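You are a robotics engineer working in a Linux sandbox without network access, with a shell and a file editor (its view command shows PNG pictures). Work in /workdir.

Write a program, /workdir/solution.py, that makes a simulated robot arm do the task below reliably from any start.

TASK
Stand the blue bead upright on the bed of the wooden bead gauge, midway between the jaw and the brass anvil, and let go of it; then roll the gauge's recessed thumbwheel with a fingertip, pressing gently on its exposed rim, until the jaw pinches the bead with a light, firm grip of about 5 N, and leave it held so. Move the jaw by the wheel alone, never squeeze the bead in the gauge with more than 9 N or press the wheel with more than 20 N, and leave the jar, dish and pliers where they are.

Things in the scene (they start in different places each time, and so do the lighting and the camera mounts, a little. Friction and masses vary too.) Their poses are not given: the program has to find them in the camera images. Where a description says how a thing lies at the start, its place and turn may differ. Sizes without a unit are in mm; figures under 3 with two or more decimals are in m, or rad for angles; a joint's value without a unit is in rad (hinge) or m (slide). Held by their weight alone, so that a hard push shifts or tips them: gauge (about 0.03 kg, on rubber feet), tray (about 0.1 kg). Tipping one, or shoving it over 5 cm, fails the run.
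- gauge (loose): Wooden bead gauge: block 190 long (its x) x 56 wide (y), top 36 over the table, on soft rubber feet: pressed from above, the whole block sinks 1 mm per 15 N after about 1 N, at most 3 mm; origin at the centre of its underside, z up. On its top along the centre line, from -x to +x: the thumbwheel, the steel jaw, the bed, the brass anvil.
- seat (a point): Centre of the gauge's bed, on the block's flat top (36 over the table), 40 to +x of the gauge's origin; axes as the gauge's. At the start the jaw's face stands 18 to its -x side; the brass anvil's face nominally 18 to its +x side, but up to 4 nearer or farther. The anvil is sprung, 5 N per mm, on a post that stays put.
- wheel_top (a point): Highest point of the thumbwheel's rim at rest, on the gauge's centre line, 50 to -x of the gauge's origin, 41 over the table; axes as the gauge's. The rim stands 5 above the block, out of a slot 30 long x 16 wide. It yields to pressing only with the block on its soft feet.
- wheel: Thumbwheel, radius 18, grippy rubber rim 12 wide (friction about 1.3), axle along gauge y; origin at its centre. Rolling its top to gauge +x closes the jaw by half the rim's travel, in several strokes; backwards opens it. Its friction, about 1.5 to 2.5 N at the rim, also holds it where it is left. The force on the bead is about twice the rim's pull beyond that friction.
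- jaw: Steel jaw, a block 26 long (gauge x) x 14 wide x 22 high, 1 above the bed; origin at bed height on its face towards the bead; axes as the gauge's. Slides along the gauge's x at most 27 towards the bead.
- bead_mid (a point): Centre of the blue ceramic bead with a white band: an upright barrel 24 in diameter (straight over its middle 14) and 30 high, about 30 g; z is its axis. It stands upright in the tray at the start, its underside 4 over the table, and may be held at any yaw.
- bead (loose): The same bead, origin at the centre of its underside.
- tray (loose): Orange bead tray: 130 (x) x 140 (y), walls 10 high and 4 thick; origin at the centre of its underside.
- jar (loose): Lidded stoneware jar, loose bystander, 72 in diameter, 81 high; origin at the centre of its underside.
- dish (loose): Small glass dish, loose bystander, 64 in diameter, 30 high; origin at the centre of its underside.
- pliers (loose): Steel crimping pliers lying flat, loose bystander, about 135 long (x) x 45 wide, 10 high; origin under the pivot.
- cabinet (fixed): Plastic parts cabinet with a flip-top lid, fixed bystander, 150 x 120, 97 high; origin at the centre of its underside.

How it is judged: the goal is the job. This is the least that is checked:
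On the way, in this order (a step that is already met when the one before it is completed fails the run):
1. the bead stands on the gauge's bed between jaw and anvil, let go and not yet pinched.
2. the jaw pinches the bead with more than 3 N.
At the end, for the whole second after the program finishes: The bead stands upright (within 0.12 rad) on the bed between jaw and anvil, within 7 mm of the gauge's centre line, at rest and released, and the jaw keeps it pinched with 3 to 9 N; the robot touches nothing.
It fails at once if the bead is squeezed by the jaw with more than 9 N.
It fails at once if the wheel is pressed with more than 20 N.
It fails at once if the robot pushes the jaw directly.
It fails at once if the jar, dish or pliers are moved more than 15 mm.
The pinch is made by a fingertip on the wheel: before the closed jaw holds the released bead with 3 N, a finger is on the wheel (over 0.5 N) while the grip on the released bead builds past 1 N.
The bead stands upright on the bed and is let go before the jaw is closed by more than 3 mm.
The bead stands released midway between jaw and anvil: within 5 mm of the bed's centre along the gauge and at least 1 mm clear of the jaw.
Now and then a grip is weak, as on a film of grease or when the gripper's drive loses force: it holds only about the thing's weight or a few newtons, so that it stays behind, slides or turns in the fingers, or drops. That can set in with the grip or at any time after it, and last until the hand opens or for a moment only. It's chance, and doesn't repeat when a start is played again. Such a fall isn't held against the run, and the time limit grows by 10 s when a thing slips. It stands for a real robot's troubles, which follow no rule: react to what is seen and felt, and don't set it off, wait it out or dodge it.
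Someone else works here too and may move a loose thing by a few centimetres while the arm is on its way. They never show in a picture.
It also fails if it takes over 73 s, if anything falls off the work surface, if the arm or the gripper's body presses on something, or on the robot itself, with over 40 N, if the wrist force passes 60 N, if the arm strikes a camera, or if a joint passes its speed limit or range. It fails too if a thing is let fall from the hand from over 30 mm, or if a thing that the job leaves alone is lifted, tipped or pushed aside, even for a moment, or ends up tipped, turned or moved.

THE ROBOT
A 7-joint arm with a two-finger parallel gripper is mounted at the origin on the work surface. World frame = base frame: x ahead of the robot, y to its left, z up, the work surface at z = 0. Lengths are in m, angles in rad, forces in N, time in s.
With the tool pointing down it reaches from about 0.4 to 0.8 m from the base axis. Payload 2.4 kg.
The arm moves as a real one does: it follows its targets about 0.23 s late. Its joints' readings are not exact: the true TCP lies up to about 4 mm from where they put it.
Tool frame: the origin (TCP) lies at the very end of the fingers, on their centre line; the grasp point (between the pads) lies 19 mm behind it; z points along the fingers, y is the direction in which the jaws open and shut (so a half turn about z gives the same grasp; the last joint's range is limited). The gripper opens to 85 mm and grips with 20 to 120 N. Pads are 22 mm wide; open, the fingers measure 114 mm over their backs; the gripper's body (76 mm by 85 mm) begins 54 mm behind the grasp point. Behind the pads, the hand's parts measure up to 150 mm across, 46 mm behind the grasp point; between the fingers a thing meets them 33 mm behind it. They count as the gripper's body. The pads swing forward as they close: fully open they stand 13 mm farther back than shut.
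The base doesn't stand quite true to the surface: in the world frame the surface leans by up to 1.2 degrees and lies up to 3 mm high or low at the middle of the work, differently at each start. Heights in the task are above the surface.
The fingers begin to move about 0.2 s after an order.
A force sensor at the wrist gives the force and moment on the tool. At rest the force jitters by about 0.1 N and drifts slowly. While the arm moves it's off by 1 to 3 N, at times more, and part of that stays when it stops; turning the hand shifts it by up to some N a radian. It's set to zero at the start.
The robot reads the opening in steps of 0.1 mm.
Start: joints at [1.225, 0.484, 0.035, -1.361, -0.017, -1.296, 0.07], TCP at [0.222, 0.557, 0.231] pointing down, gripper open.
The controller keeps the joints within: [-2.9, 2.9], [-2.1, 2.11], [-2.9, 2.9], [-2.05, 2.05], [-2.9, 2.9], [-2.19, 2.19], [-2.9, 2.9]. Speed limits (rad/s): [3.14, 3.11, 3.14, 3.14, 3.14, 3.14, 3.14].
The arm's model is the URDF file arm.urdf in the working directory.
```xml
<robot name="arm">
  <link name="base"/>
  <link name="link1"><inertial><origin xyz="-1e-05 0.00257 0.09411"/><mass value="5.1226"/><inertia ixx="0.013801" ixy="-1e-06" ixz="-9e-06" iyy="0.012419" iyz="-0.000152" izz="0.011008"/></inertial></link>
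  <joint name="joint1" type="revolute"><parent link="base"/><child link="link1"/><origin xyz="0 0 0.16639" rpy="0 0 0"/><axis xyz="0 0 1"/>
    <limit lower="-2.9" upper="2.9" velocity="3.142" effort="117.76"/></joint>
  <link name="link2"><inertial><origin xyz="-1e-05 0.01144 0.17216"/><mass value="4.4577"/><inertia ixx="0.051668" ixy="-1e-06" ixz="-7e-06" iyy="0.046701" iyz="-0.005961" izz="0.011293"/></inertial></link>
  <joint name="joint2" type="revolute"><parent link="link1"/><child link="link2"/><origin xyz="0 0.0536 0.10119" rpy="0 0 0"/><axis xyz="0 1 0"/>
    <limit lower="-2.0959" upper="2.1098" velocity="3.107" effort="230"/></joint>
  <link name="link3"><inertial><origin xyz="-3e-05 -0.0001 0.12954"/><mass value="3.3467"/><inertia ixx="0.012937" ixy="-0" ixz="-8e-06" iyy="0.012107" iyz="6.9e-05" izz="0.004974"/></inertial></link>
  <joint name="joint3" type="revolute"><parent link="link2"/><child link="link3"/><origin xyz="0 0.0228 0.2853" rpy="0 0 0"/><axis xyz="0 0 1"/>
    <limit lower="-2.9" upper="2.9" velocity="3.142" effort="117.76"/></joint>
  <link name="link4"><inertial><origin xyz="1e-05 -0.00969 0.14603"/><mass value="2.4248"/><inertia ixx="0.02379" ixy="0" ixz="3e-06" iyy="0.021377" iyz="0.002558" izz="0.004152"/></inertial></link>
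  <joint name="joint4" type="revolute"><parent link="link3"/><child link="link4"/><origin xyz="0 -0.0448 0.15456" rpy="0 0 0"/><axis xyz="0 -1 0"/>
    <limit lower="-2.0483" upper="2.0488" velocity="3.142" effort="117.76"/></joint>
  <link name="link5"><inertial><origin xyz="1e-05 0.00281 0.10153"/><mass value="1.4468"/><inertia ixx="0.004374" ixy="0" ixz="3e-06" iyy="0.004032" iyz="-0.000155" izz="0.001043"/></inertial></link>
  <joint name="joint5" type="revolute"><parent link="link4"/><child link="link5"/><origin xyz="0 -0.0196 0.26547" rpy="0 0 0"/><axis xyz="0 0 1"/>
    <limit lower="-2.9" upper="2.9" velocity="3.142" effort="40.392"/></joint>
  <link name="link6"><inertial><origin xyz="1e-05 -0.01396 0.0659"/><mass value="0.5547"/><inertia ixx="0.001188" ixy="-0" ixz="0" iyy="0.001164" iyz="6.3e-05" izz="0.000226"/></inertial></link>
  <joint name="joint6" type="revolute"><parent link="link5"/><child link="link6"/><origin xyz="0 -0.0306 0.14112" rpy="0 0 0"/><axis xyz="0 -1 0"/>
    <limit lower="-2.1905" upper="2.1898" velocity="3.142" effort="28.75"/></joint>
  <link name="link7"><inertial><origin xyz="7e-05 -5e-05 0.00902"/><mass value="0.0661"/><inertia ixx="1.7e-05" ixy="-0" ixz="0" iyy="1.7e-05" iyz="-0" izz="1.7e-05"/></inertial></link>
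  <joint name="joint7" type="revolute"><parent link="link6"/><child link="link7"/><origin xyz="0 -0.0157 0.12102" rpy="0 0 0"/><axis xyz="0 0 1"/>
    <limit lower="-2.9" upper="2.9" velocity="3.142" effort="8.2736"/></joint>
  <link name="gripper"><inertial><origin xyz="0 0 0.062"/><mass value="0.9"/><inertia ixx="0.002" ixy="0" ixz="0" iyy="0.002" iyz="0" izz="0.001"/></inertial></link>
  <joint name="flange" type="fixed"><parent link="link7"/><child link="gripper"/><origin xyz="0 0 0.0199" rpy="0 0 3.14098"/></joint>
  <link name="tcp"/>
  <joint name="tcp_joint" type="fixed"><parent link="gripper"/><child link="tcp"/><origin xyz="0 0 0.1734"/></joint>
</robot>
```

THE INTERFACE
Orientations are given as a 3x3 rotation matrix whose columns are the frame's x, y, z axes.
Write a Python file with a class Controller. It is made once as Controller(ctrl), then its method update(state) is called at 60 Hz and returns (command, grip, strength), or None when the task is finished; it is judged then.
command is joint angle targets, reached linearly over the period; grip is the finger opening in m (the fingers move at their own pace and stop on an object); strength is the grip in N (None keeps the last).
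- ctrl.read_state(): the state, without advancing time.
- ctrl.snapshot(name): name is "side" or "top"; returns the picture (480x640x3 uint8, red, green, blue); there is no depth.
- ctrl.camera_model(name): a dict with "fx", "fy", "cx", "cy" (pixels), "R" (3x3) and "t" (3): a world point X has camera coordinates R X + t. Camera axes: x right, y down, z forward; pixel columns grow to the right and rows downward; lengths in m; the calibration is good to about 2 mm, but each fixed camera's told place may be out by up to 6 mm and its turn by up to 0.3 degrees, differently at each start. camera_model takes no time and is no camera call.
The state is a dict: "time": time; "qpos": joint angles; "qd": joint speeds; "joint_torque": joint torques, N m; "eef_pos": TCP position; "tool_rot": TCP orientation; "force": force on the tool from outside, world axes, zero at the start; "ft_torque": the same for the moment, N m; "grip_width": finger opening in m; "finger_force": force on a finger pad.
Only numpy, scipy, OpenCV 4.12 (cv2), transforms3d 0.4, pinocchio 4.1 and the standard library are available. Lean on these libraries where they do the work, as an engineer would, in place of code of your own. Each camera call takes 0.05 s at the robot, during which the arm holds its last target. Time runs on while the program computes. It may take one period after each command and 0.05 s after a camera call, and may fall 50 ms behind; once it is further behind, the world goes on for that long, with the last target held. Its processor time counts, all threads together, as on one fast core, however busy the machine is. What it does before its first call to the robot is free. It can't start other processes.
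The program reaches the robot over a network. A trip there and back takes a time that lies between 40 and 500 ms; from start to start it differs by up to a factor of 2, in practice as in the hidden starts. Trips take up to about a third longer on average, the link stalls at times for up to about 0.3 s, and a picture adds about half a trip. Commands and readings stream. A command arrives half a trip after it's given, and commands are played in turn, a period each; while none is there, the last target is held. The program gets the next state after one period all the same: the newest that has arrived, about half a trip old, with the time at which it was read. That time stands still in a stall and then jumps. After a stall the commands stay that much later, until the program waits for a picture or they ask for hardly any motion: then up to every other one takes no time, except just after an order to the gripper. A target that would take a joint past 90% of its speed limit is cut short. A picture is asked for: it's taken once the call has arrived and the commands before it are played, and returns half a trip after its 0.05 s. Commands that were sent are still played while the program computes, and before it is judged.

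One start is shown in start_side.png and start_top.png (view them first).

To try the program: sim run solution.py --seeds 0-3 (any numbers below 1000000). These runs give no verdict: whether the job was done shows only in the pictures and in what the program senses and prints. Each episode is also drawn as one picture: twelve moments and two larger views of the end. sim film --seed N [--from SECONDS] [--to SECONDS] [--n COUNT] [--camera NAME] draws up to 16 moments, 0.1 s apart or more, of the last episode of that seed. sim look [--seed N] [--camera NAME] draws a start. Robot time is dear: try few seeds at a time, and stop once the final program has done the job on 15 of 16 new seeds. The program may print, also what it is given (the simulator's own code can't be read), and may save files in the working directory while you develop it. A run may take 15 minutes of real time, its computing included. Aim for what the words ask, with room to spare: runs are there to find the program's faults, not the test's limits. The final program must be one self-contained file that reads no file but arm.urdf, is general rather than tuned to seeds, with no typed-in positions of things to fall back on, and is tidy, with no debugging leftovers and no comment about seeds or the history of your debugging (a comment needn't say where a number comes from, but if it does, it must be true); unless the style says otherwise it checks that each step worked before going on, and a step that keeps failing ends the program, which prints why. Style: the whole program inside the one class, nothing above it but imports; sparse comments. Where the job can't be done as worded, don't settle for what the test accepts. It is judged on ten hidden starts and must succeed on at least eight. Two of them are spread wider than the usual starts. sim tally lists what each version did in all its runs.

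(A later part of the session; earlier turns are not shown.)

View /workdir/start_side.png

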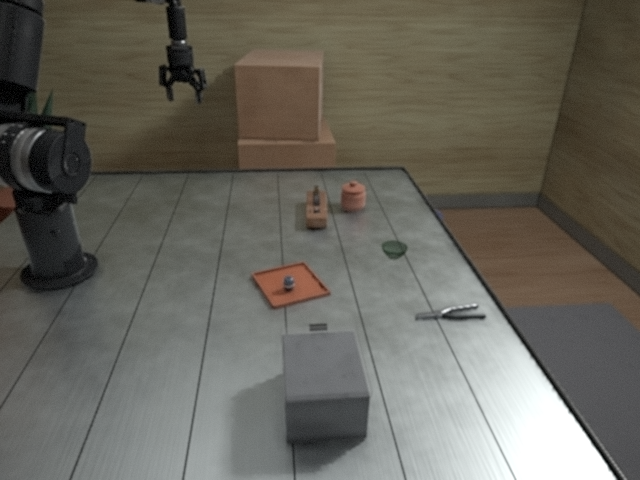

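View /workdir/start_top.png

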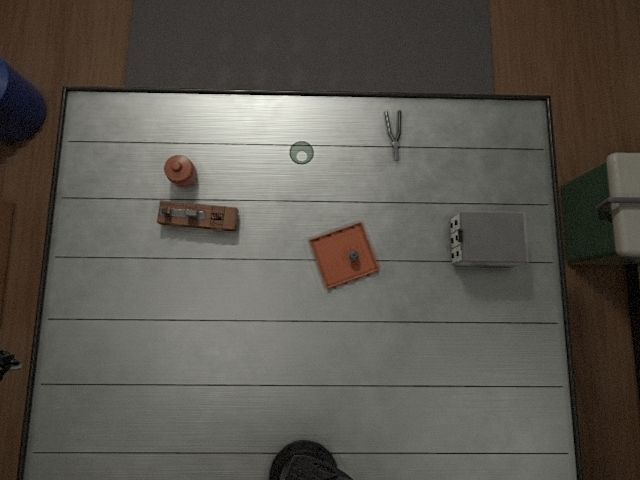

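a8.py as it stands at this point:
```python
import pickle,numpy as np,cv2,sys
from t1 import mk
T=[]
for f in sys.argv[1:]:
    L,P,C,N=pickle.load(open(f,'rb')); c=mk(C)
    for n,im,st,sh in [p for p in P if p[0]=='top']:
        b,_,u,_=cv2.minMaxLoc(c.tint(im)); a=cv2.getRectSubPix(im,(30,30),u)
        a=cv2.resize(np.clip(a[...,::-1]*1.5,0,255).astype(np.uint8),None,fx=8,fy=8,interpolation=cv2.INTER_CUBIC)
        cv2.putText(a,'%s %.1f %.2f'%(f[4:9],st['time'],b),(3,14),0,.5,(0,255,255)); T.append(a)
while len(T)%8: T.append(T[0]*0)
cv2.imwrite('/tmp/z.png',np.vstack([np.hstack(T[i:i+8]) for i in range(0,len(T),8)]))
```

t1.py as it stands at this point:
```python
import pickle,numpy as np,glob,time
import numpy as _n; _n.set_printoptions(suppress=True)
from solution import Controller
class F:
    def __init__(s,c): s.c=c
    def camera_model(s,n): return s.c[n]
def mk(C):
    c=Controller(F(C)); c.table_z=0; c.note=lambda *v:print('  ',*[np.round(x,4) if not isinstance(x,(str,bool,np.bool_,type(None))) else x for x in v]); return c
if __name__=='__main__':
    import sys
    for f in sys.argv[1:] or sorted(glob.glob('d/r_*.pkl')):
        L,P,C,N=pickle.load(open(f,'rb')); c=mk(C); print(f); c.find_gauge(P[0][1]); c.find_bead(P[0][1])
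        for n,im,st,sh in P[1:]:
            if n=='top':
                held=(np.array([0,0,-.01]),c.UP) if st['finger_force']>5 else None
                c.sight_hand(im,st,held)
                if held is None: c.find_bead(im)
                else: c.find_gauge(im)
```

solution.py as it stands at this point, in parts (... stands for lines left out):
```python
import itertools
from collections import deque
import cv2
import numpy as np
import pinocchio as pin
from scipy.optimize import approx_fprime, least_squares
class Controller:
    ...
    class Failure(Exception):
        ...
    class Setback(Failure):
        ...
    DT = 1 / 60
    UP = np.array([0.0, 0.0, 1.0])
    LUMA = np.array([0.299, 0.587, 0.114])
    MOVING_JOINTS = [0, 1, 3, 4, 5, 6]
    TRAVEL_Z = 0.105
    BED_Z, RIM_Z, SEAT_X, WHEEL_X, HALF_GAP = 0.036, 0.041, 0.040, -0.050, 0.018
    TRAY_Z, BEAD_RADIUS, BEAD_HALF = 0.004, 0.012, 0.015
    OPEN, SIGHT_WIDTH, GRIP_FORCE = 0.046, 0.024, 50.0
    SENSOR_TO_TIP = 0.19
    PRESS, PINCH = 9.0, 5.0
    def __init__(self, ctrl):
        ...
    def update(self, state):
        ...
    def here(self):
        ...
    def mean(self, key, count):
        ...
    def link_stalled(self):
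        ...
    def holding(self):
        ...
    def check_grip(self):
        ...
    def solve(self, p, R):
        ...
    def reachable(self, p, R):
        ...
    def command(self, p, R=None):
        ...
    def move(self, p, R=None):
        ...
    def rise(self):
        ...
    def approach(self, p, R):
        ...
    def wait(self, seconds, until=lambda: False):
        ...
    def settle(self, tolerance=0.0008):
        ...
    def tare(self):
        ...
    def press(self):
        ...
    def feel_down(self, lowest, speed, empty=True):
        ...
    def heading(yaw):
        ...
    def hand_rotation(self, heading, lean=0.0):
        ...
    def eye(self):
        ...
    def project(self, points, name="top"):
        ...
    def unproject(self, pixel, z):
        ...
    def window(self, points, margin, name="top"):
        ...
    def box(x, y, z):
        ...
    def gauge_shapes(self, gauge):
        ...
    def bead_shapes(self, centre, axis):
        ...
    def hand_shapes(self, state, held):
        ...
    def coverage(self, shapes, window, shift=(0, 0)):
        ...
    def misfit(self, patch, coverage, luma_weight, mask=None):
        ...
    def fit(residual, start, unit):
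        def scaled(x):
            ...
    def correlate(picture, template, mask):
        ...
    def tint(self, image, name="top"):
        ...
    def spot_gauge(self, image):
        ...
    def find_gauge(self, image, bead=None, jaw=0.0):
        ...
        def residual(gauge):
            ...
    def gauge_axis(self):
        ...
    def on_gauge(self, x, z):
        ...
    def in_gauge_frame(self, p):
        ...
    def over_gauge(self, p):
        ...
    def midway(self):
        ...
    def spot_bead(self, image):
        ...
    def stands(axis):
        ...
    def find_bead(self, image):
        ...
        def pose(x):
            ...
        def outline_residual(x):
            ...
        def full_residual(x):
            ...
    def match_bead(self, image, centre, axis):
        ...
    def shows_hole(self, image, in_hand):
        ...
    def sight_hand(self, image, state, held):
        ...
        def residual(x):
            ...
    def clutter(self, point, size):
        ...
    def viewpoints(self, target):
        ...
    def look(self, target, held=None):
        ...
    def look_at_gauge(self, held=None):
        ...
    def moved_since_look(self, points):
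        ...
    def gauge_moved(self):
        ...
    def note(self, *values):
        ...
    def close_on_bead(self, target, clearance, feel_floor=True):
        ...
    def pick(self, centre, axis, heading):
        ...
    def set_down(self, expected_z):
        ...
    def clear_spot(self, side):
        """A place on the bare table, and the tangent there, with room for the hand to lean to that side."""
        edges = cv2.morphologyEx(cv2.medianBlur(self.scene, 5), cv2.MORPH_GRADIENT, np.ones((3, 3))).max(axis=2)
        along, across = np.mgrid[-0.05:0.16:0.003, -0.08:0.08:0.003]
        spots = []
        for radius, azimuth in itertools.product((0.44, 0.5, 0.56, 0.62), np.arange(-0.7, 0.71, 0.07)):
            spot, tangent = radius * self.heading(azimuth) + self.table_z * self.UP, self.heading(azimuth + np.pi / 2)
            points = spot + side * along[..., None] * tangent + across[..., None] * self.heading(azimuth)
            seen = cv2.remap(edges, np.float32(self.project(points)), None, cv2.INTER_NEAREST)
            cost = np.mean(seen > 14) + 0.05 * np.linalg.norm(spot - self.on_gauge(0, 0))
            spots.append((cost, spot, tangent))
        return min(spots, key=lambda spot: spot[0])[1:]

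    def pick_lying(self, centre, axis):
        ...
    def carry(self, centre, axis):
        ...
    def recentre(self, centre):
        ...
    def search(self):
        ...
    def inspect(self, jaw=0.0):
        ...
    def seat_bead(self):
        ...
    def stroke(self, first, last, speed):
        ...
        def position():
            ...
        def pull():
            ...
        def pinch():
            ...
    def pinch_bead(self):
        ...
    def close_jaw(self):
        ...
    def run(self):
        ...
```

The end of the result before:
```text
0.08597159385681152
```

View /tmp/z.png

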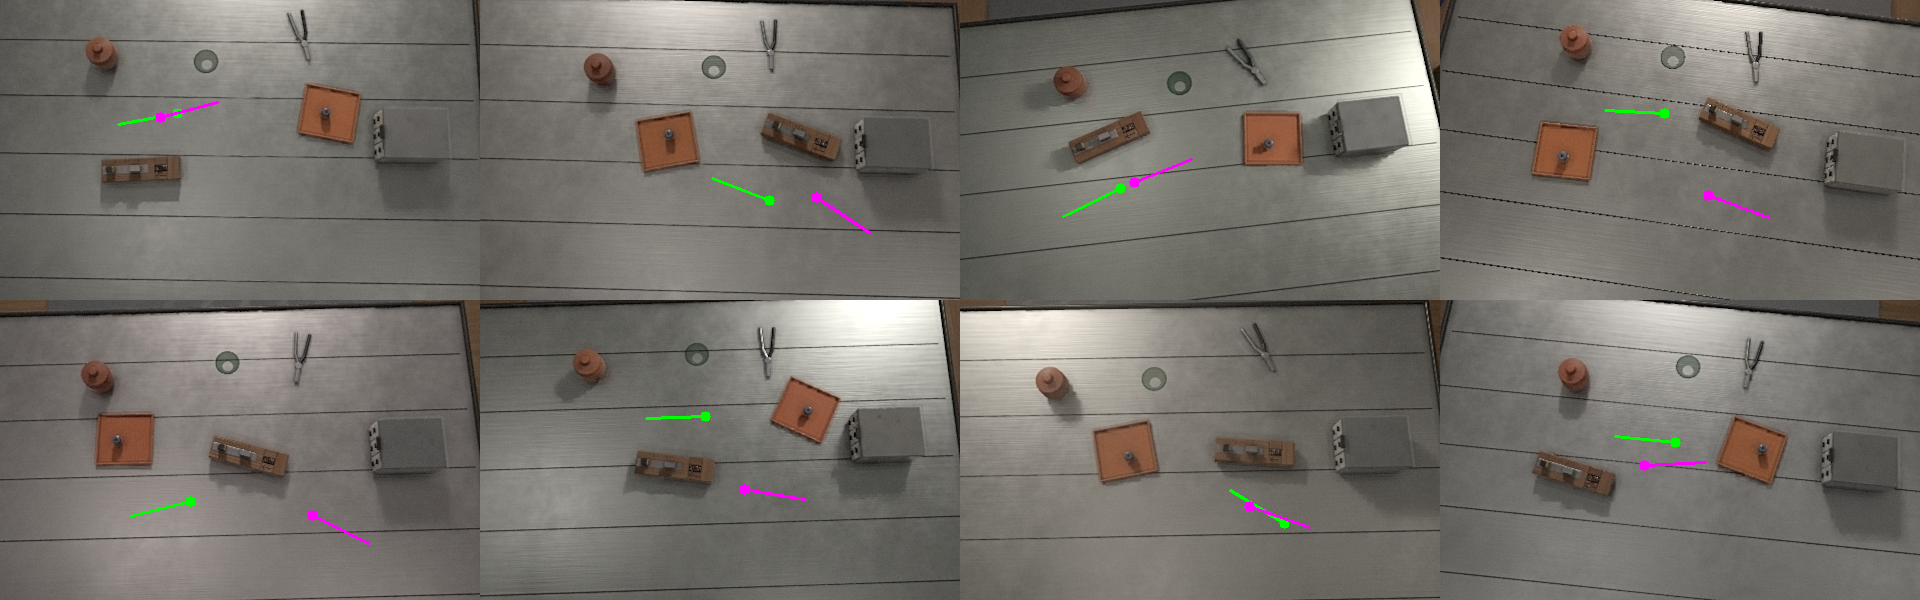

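```bash
cd /workdir; sed -i 's/(0.44, 0.5, 0.56, 0.62)/(0.46, 0.51, 0.56, 0.62)/' solution.py; cat solution.py wrap.txt drop.txt > devdrop.py; sim run devdrop.py --seeds 6,9,11 | tee /tmp/o | grep -v -e ' rim ' -e ' jaw 0' -e ' new 0'; python3 a8.py $(grep -o 'd/r_.*pkl' /tmp/o | uniq)
```

View /tmp/z.png

```text
seed 6: ran (53.71 s, 1.08 s of it while the program computed)
  peaks (forces smoothed over 0.04 s; joint_speed as a share of its limit): {'wrist_N': 20.41, 'joint_speed': 0.69}
  printed:
    0.0 gauge [ 0.5431 -0.1649  1.4834 -0.0002  0.0004] 2.3738
    2.6 hand [1.7379 0.8764] 0.0 0.9152 3.8065
    2.6 bead [0.5404 0.1423 0.019 ] [0. 0. 1.] 0.5257 0.6509
    2.6 off 0.2659 0.0295
    8.7 grasp 0.0034 0.022 48.898
    drop after 1.173219771705908
    Trying again: the bead slipped from the fingers
    12.8 hand [1.9867 0.7329] 0.0 0.7988 8.9239
    12.8 bead [0.5452 0.0228 0.0184] [0. 0. 1.] 0.5532 0.7385
    12.8 off 0.1472 0.0143
    19.6 grasp -0.0004 0.0221 49.2131
    21.8 hand [1.4633 1.1735] 0.0014 0.9253 5.6131
    21.8 gauge [ 0.5455 -0.161   1.4845 -0.0006 -0.0023] 2.5129
    27.5 bed -0.0019 0.0221 49.6468
    30.1 hand [1.7923 0.9885] 0.0 0.962 4.5431
    30.1 gauge [ 0.5452 -0.1605  1.4861 -0.0006  0.0021] 2.6261
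    30.1 bead [ 0.5501 -0.1211  0.0521] [0. 0. 1.] 0.6194 0.891
    30.1 off -0.0 -0.0015
    38.0 stroke -0.0056 0.0046 0.0104 3.0048 0.0
    42.7 stroke -0.0055 0.0045 0.01 3.0364 0.177
    49.9 stroke -0.0045 0.0045 0.0074 3.0399 5.164
    51.9 hand [1.7978 1.0706] 0.0 0.9649 3.7509
    51.9 gauge [ 0.5456 -0.1605  1.4849 -0.0006  0.0146] 2.6377
    51.9 bead [ 0.5508 -0.1132  0.0521] [0. 0. 1.] 0.5805 0.8569
    51.9 end -0.0022 -0.0011 0.0146 0.0139
    Done: the jaw holds the bead with about 5.2 N.
    d/r_41382.pkl
seed 9: ran (41.32 s, 0.85 s of it while the program computed)
  peaks (forces smoothed over 0.04 s; joint_speed as a share of its limit): {'wrist_N': 27.25, 'joint_speed': 0.73}; upsets: ['gauge was moved 22 mm at 1.7 s']
  printed:
    0.0 gauge [0.646  0.1231 1.7607 0.0025 0.0002] 2.5246
    2.7 hand [-0.2281 -1.2965] 0.0 0.9257 4.754
    2.7 bead [ 0.5582 -0.1365  0.019 ] [0. 0. 1.] 0.6849 0.8191
    2.7 off -0.2796 0.1352
    9.1 grasp 0.0003 0.0221 49.0141
    drop after 0.8005072695526451
    Trying again: the bead slipped from the fingers
    13.1 hand [-0.1716 -0.985 ] 0.0 0.9168 7.3333
    13.1 bead [ 0.6283 -0.141   0.0163] [-0.0544  0.9985  0.    ] 0.5869 0.231
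    13.1 off -0.2973 0.0672
    Trying again: the fingers met something above the bead
    20.1 hand [ 0.2628 -1.0693] 0.0 0.9437 7.0704
    20.1 bead [ 0.6279 -0.1399  0.0163] [-0.0466  0.9989  0.    ] 0.5631 0.1254
    20.1 off -0.2961 0.0674
    Trying again: the fingers met something above the bead
    27.1 hand [ 0.365  -0.7623] 0.0 0.9137 8.6981
    Trying again: the bead shows neither hole nor band and may be upside down
    28.9 hand [ 0.0727 -1.0775] 0.0 0.9265 6.9264
    28.9 bead [ 0.6289 -0.1396  0.0163] [0.0502 0.9987 0.    ] 0.5612 0.2654
    28.9 off -0.296 0.0664
    Trying again: the fingers met something above the bead
    35.6 hand [ 0.4377 -0.7546] 0.0 0.9082 9.3099
    35.6 bead [ 0.6301 -0.1385  0.0163] [0.0665 0.9978 0.    ] 0.5695 0.2374
    35.6 off -0.2952 0.065
    Trying again: the fingers met something above the bead
    Giving up: the bead could not be seated: the fingers met something above the bead
    d/r_25133.pkl
seed 11: stopped at 83.00 s: out of time (83.0 s, 3.29 s of it while the program computed)
  peaks (forces smoothed over 0.04 s; joint_speed as a share of its limit): {'wrist_N': 25.41, 'joint_speed': 0.68}
  printed:
    0.0 gauge [ 0.5994 -0.1754  1.2369  0.0001  0.0001] 3.3454
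    2.3 hand [1.3169 3.175 ] 0.0 0.8769 6.3511
    2.3 bead [0.5114 0.1499 0.019 ] [0. 0. 1.] 0.4847 0.5514
    2.3 off 0.2384 0.1898
    9.6 grasp -0.0047 0.022 48.8948
    drop after 2.067681990127403
    12.0 hand [0.2243 4.7193] -0.0018 0.7286 12.906
    12.0 gauge [ 0.6126 -0.1758  1.2383  0.0004 -0.    ] 3.7396
    Trying again: the bead slipped from the fingers
    17.7 hand [1.2057 3.6496] 0.0 0.9323 6.9106
    17.7 bead [0.6986 0.0239 0.0073] [0.5634 0.8262 0.    ] 0.6969 0.1034
    17.7 off 0.1767 -0.0161
    22.5 grasp 0.0178 0.0242 19.8617
    Trying again: the bead slipped from the fingers
    28.4 hand [1.3    3.3347] 0.0 0.9206 6.2809
    28.4 bead [0.6559 0.0624 0.0073] [-0.9398  0.3416  0.    ] 0.8841 0.5614
    28.4 off 0.1991 0.0368
    36.4 grasp 0.0015 0.0221 49.5721
    39.8 hand [1.3893 3.4816] 0.0036 0.8491 9.4609
    39.8 hole 0.9302 [278.6356 213.3209]
    44.9 bed -0.0003 0.0221 50.4656
    49.4 grasp 0.0023 0.0217 49.5636
    51.6 hand [1.1809 3.8878] 0.0001 0.7475 14.1828
    51.6 gauge [ 0.6105 -0.1734  1.2372  0.0002 -0.    ] 3.5333
    57.5 bed 0.0056 0.0217 49.9346
    60.6 hand [1.1809 3.8878] 0.0 0.8992 9.5156
    60.6 gauge [ 0.6089 -0.1725  1.2398  0.0002 -0.0004] 3.76
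    60.6 bead [ 0.6243 -0.1344  0.0518] [0. 0. 1.] 0.7234 0.8672
    60.6 off 0.0009 -0.0022
    69.1 stroke -0.006 0.005 0.0106 2.9708 0.0
    d/r_38978.pkl
    d/r_38978.pkl
    d/r_38978.pkl
    d/r_38978.pkl
    74.3 stroke -0.0061 0.0051 0.0104 2.9767 0.0925
    d/r_38978.pkl
    d/r_38978.pkl
    d/r_38978.pkl
    d/r_38978.pkl
    d/r_38978.pkl
    d/r_38978.pkl
    d/r_38978.pkl
    d/r_38978.pkl
    d/r_38978.pkl
    d/r_38978.pkl
    d/r_38978.pkl
    d/r_38978.pkl
    d/r_38978.pkl
    d/r_38978.pkl
    82.9 stroke -0.0045 0.0045 0.0073 3.0582 4.8711
seed 6 drawn, picture: /workdir/pics/film_26_6.png
seed 9 drawn, picture: /workdir/pics/film_26_9.png
seed 11 drawn, picture: /workdir/pics/film_26_11.png
3 run
```

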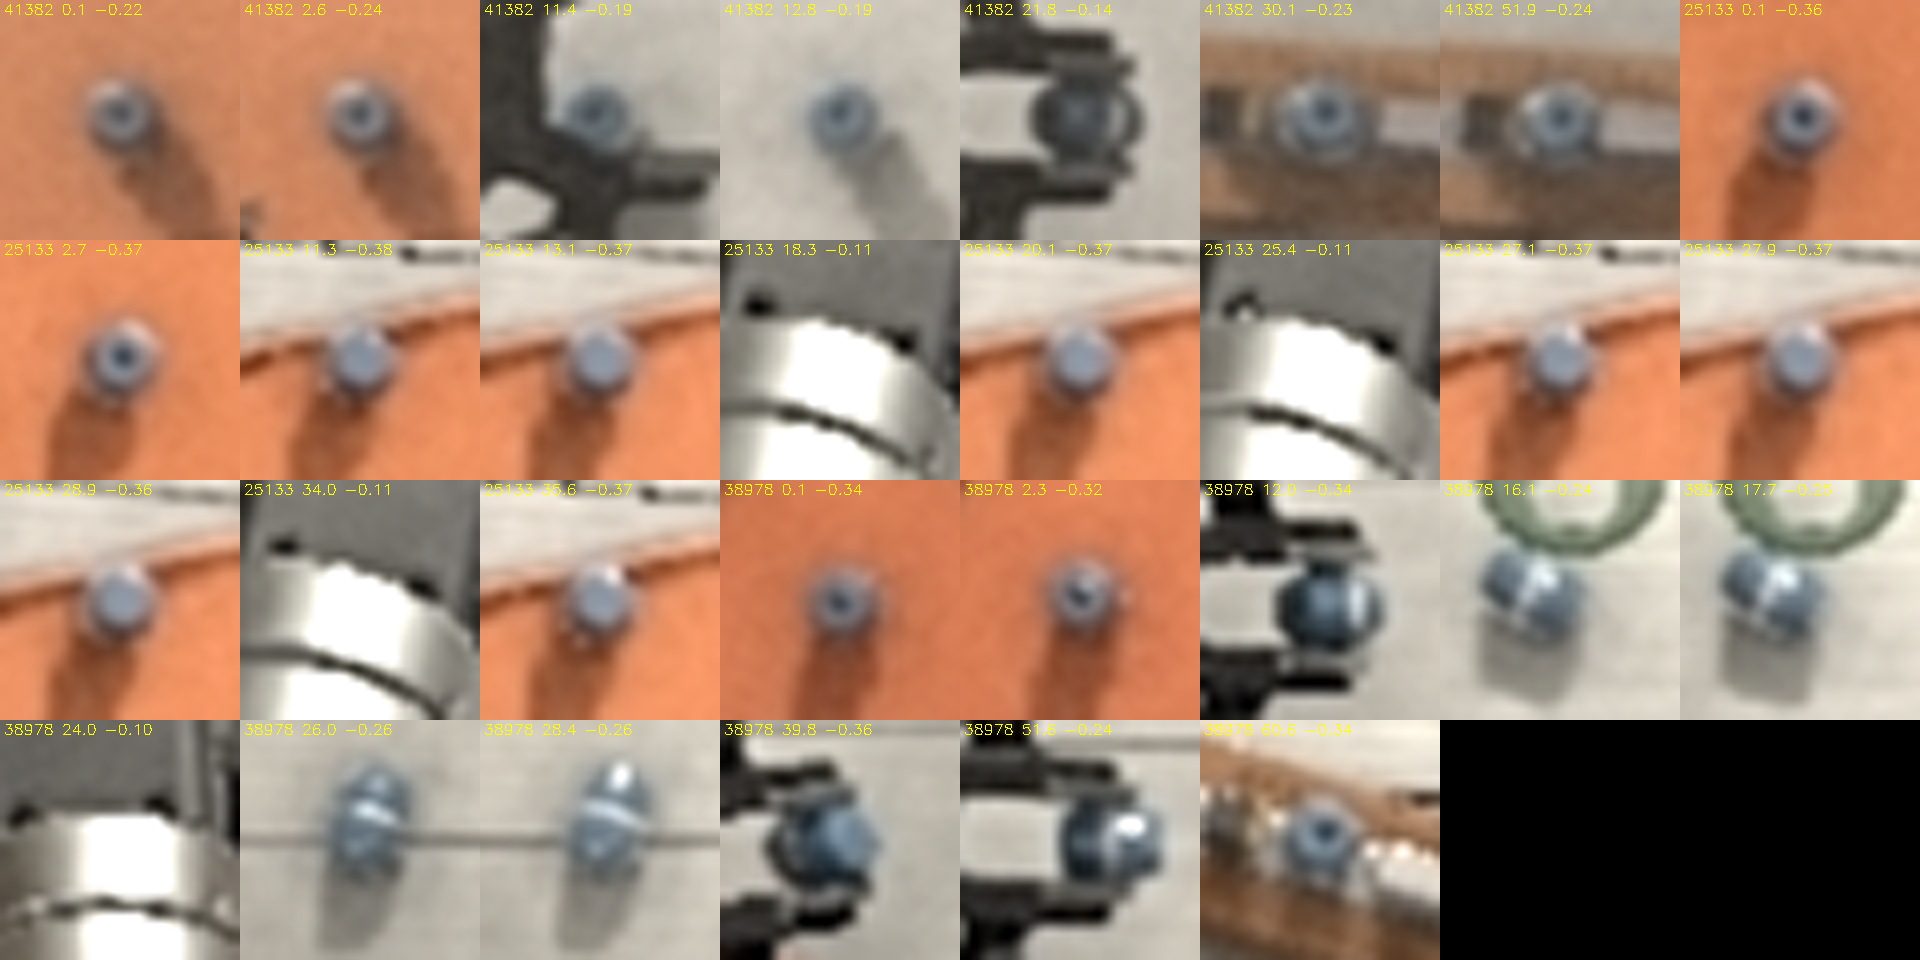

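```bash
cd /workdir; cat > t6.py <<'E'
from t1 import *; import cv2
for f in sorted(glob.glob('d/r_*.pkl')):
    L,P,C,N=pickle.load(open(f,'rb')); c=mk(C); c.note=lambda *v:0; c.find_gauge(P[0][1]); print(f)
    for n,im,st,sh in P:
        if n=='top' and st['finger_force']<5:
            try: c.find_gauge(im); s=c.spot_bead(im)
            except Exception as e: continue
            w=c.window(s[None],9); t=c.tint(im)[w]; b=np.clip(t/t.min()-.25,0,.5); m=cv2.moments(b)
            u=np.array([m['m10'],m['m01']])/m['m00']+[w[1].start,w[0].start]; ev,V=np.linalg.eigh(np.array([[m['mu20'],m['mu11']],[m['mu11'],m['mu02']]])/m['m00'])
            ce=c.unproject(u,s[2]+.005); d=c.unproject(u+V[:,1],ce[2])-ce; ce[2]=s[2]
            a=cv2.getRectSubPix(cv2.cvtColor(im,cv2.COLOR_RGB2GRAY),(15,15),tuple(c.project(ce+.015*c.UP))); sm=cv2.GaussianBlur(np.float32(a),(0,0),.6)
            r=(sm/cv2.morphologyEx(sm,cv2.MORPH_CLOSE,cv2.getStructuringElement(2,(5,5))))[6:9,6:9].min()
            band=max((c.match_bead(im,ce,c.heading(y)),y) for y in np.arange(12)*np.pi/12)
            try: old=c.find_bead(im)
            except Exception: old=(ce*0,ce*0)
            print('%5.1f'%st['time'],'G' if c.over_gauge(s) else ' ','elong %.2f'%np.sqrt(ev[1]/ev[0]),'dir %3.0f'%(np.degrees(np.arctan2(d[1],d[0]))%180),'ratio %.2f'%r,'band %.2f %3.0f'%(band[0],np.degrees(band[1])),'hole %.2f'%c.match_bead(im,ce,c.UP),np.round((old[0]-ce)[:2]*1e3,1),old[1][2])
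E
OMP_NUM_THREADS=1 python3 t6.py
```

```text
d/r_11968.pkl
  0.1   elong 1.12 dir 138 ratio 0.72 band 0.63 105 hole 0.76 [-0.5  0.3] 1.0
  3.0   elong 1.09 dir 138 ratio 0.73 band 0.63 105 hole 0.78 [-0.5  0.3] 1.0
 20.4 G elong 1.39 dir  91 ratio 0.60 band 0.57 135 hole 0.61 [2.  1.6] 1.0
 49.2 G elong 1.17 dir  90 ratio 0.69 band 0.58  75 hole 0.63 [0.1 1.9] 1.0
d/r_1925.pkl
  0.1   elong 1.07 dir  12 ratio 0.70 band 0.71  15 hole 0.82 [-0.  -0.3] 1.0
  2.7   elong 1.09 dir  16 ratio 0.65 band 0.66  15 hole 0.79 [-0.  -0.4] 1.0
 20.0 G elong 1.35 dir 102 ratio 0.73 band 0.68  60 hole 0.64 [0.9 0.6] 1.0
 40.2 G elong 1.10 dir 111 ratio 0.59 band 0.57  30 hole 0.80 [1.  0.2] 1.0
d/r_25133.pkl
  0.1   elong 1.16 dir 161 ratio 0.65 band 0.69 105 hole 0.94 [ 0.2 -0. ] 1.0
  2.7   elong 1.16 dir 161 ratio 0.66 band 0.67 165 hole 0.95 [ 0.1 -0. ] 1.0
 11.3   elong 1.13 dir   4 ratio 0.98 band 0.56 135 hole 0.25 [17.5  8.5] 0.0
 13.1   elong 1.12 dir  10 ratio 0.98 band 0.59 120 hole 0.28 [17.4  8.9] 0.0
 18.3   elong 1.31 dir   3 ratio 1.00 band 0.57  75 hole -0.01 [-673.8  120.3] 0.0
 20.1   elong 1.13 dir  10 ratio 0.99 band 0.55 120 hole 0.20 [-613.1  148.7] 0.0
 25.4   elong 1.35 dir 169 ratio 1.00 band 0.55  90 hole -0.16 [-2.4  0.9] 0.0
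 27.1   elong 1.09 dir   8 ratio 0.98 band 0.56 120 hole 0.23 [17.6  8.6] 0.0
 27.9   elong 1.11 dir   8 ratio 0.98 band 0.58 135 hole 0.26 [17.7  8.4] 0.0
 28.9   elong 1.09 dir   4 ratio 0.98 band 0.57 120 hole 0.25 [18.1  8.4] 0.0
 34.0   elong 1.19 dir   3 ratio 1.00 band 0.57  90 hole -0.13 [ 0.5 -0.4] 0.0
 35.6   elong 1.06 dir   4 ratio 0.98 band 0.57 120 hole 0.20 [19.2  9.4] 0.0
d/r_25657.pkl
  0.1   elong 1.09 dir  69 ratio 0.70 band 0.66  15 hole 0.71 [ 0.1 -0.4] 1.0
  2.7   elong 1.10 dir  75 ratio 0.67 band 0.70  15 hole 0.72 [ 0.2 -0.5] 1.0
 17.7 G elong 1.42 dir  70 ratio 0.74 band 0.62 135 hole 0.70 [ 0.7 -0. ] 1.0
 48.8 G elong 1.19 dir  68 ratio 0.79 band 0.54   0 hole 0.48 [-0.1  0.9] 1.0
d/r_29100.pkl
  0.1   elong 1.04 dir  22 ratio 0.74 band 0.68  15 hole 0.61 [-0.7 -0.3] 1.0
  2.7   elong 1.04 dir  24 ratio 0.73 band 0.72  15 hole 0.65 [-0.7 -0.4] 1.0
 18.0 G elong 1.32 dir  64 ratio 0.67 band 0.69  60 hole 0.82 [ 1.1 -0.6] 1.0
d/r_38978.pkl
  0.1   elong 1.04 dir  57 ratio 0.74 band 0.63   0 hole 0.70 [-0.2 -0.5] 1.0
  2.3   elong 1.02 dir  78 ratio 0.65 band 0.49   0 hole 0.46 [ 0.1 -0.6] 1.0
 12.0   elong 1.08 dir  74 ratio 0.90 band 0.62 135 hole 0.24 [0.5 0.9] 0.0
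 17.7   elong 1.64 dir  56 ratio 1.00 band 0.66  60 hole 0.10 [1.3 0.1] 0.0
 26.0   elong 1.51 dir 162 ratio 0.87 band 0.82 165 hole 0.55 [1.4 0.5] 0.0
 28.4   elong 1.57 dir 159 ratio 0.95 band 0.83 150 hole 0.37 [1.6 0.5] 0.0
 60.6 G elong 1.10 dir  58 ratio 0.66 band 0.60 120 hole 0.76 [ 1.1 -0.1] 1.0
d/r_41382.pkl
  0.1   elong 1.09 dir  45 ratio 0.77 band 0.56  45 hole 0.70 [0.1 0.1] 1.0
  2.6   elong 1.13 dir  51 ratio 0.72 band 0.53  45 hole 0.73 [-0. -0.] 1.0
 11.4   elong 1.15 dir  56 ratio 0.78 band 0.64 150 hole 0.70 [-0.6 -0.8] 1.0
 12.8   elong 1.04 dir  65 ratio 0.76 band 0.48  15 hole 0.79 [-0.9 -0.4] 1.0
 30.1 G elong 1.32 dir  82 ratio 0.74 band 0.63 135 hole 0.85 [ 1.  -0.1] 1.0
 51.9 G elong 1.08 dir  83 ratio 0.75 band 0.54 135 hole 0.71 [ 0.6 -0.2] 1.0
d/r_43730.pkl
  0.1   elong 1.15 dir 176 ratio 0.77 band 0.46 150 hole 0.80 [ 0.  -0.2] 1.0
  2.7   elong 1.16 dir   0 ratio 0.78 band 0.56 150 hole 0.70 [0.5 0.3] 1.0
 11.1   elong 1.07 dir  80 ratio 0.94 band 0.49 150 hole 0.13 [-1.8 -0.4] 1.0
 14.9   elong 1.73 dir 148 ratio 1.00 band 0.80 150 hole 0.26 [ 3.9 -0.7] 0.0
 16.9   elong 1.69 dir 151 ratio 1.00 band 0.81 150 hole 0.24 [ 3.7 -0.6] 0.0
 26.7   elong 1.72 dir 144 ratio 1.00 band 0.86 150 hole 0.26 [ 3.4 -0.4] 0.0
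 29.5   elong 1.74 dir 143 ratio 0.98 band 0.89 150 hole 0.24 [ 3.1 -0.3] 0.0
 38.1   elong 1.05 dir  21 ratio 0.96 band 0.65  30 hole 0.46 [-0.2  4.8] 1.0
 39.7   elong 1.74 dir 150 ratio 1.00 band 0.79 165 hole 0.28 [ 3.4 -0.4] 0.0
d/r_48259.pkl
  0.1   elong 1.04 dir 172 ratio 0.72 band 0.63  15 hole 0.70 [-0.4  0.6] 1.0
  3.2   elong 1.05 dir 173 ratio 0.68 band 0.68 135 hole 0.73 [-0.5  0.5] 1.0
 24.0 G elong 1.28 dir  84 ratio 0.67 band 0.56  30 hole 0.77 [0.5 1.8] 1.0
 46.8 G elong 1.13 dir  96 ratio 0.69 band 0.60 165 hole 0.71 [0.7 1.5] 1.0
d/r_55571.pkl
  0.2   elong 1.02 dir 149 ratio 0.59 band 0.67  60 hole 0.91 [ 0.1 -0.5] 1.0
  2.5   elong 1.03 dir 144 ratio 0.61 band 0.68  45 hole 0.90 [-0.1 -0.5] 1.0
 20.8 G elong 1.23 dir  77 ratio 0.68 band 0.71  30 hole 0.73 [ 1.7 -0.2] 1.0
 21.3 G elong 1.21 dir  74 ratio 0.67 band 0.69  30 hole 0.73 [ 1.9 -0.2] 1.0
 22.3 G elong 1.23 dir  74 ratio 0.66 band 0.72  30 hole 0.74 [ 1.9 -0.2] 1.0
 50.9 G elong 1.09 dir  33 ratio 0.77 band 0.64 150 hole 0.64 [0.6 0.6] 1.0
d/r_57161.pkl
  0.1   elong 1.06 dir 131 ratio 0.64 band 0.70   0 hole 0.73 [-0.2  0.2] 1.0
  3.0   elong 1.05 dir 139 ratio 0.70 band 0.69   0 hole 0.72 [-0.3  0.2] 1.0
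 13.0   elong 1.96 dir 137 ratio 0.94 band 0.72 135 hole 0.12 [ 2.9 -1. ] 0.0
 13.5   elong 2.04 dir 135 ratio 0.97 band 0.64 135 hole 0.09 [ 2.8 -1. ] 0.0
 16.0   elong 1.98 dir 137 ratio 0.95 band 0.66 120 hole 0.13 [ 2.9 -1.1] 0.0
 33.5 G elong 1.22 dir  88 ratio 0.65 band 0.74 135 hole 0.80 [-0.  -0.6] 1.0
 50.5 G elong 1.30 dir  86 ratio 0.65 band 0.61 165 hole 0.74 [-0.2 -2.4] 1.0
 72.0 G elong 1.15 dir  91 ratio 0.66 band 0.61  90 hole 0.91 [0.9 1.3] 1.0
d/r_61422.pkl
  0.1   elong 1.07 dir 144 ratio 0.75 band 0.57 150 hole 0.64 [-0.6  0.5] 1.0
  3.1   elong 1.09 dir 148 ratio 0.71 band 0.60 135 hole 0.65 [-0.7  0.6] 1.0
 21.2 G elong 1.25 dir  83 ratio 0.60 band 0.68 150 hole 0.75 [1.  0.7] 1.0
 45.7 G elong 1.18 dir  81 ratio 0.71 band 0.67 105 hole 0.60 [0.6 1.1] 1.0
```

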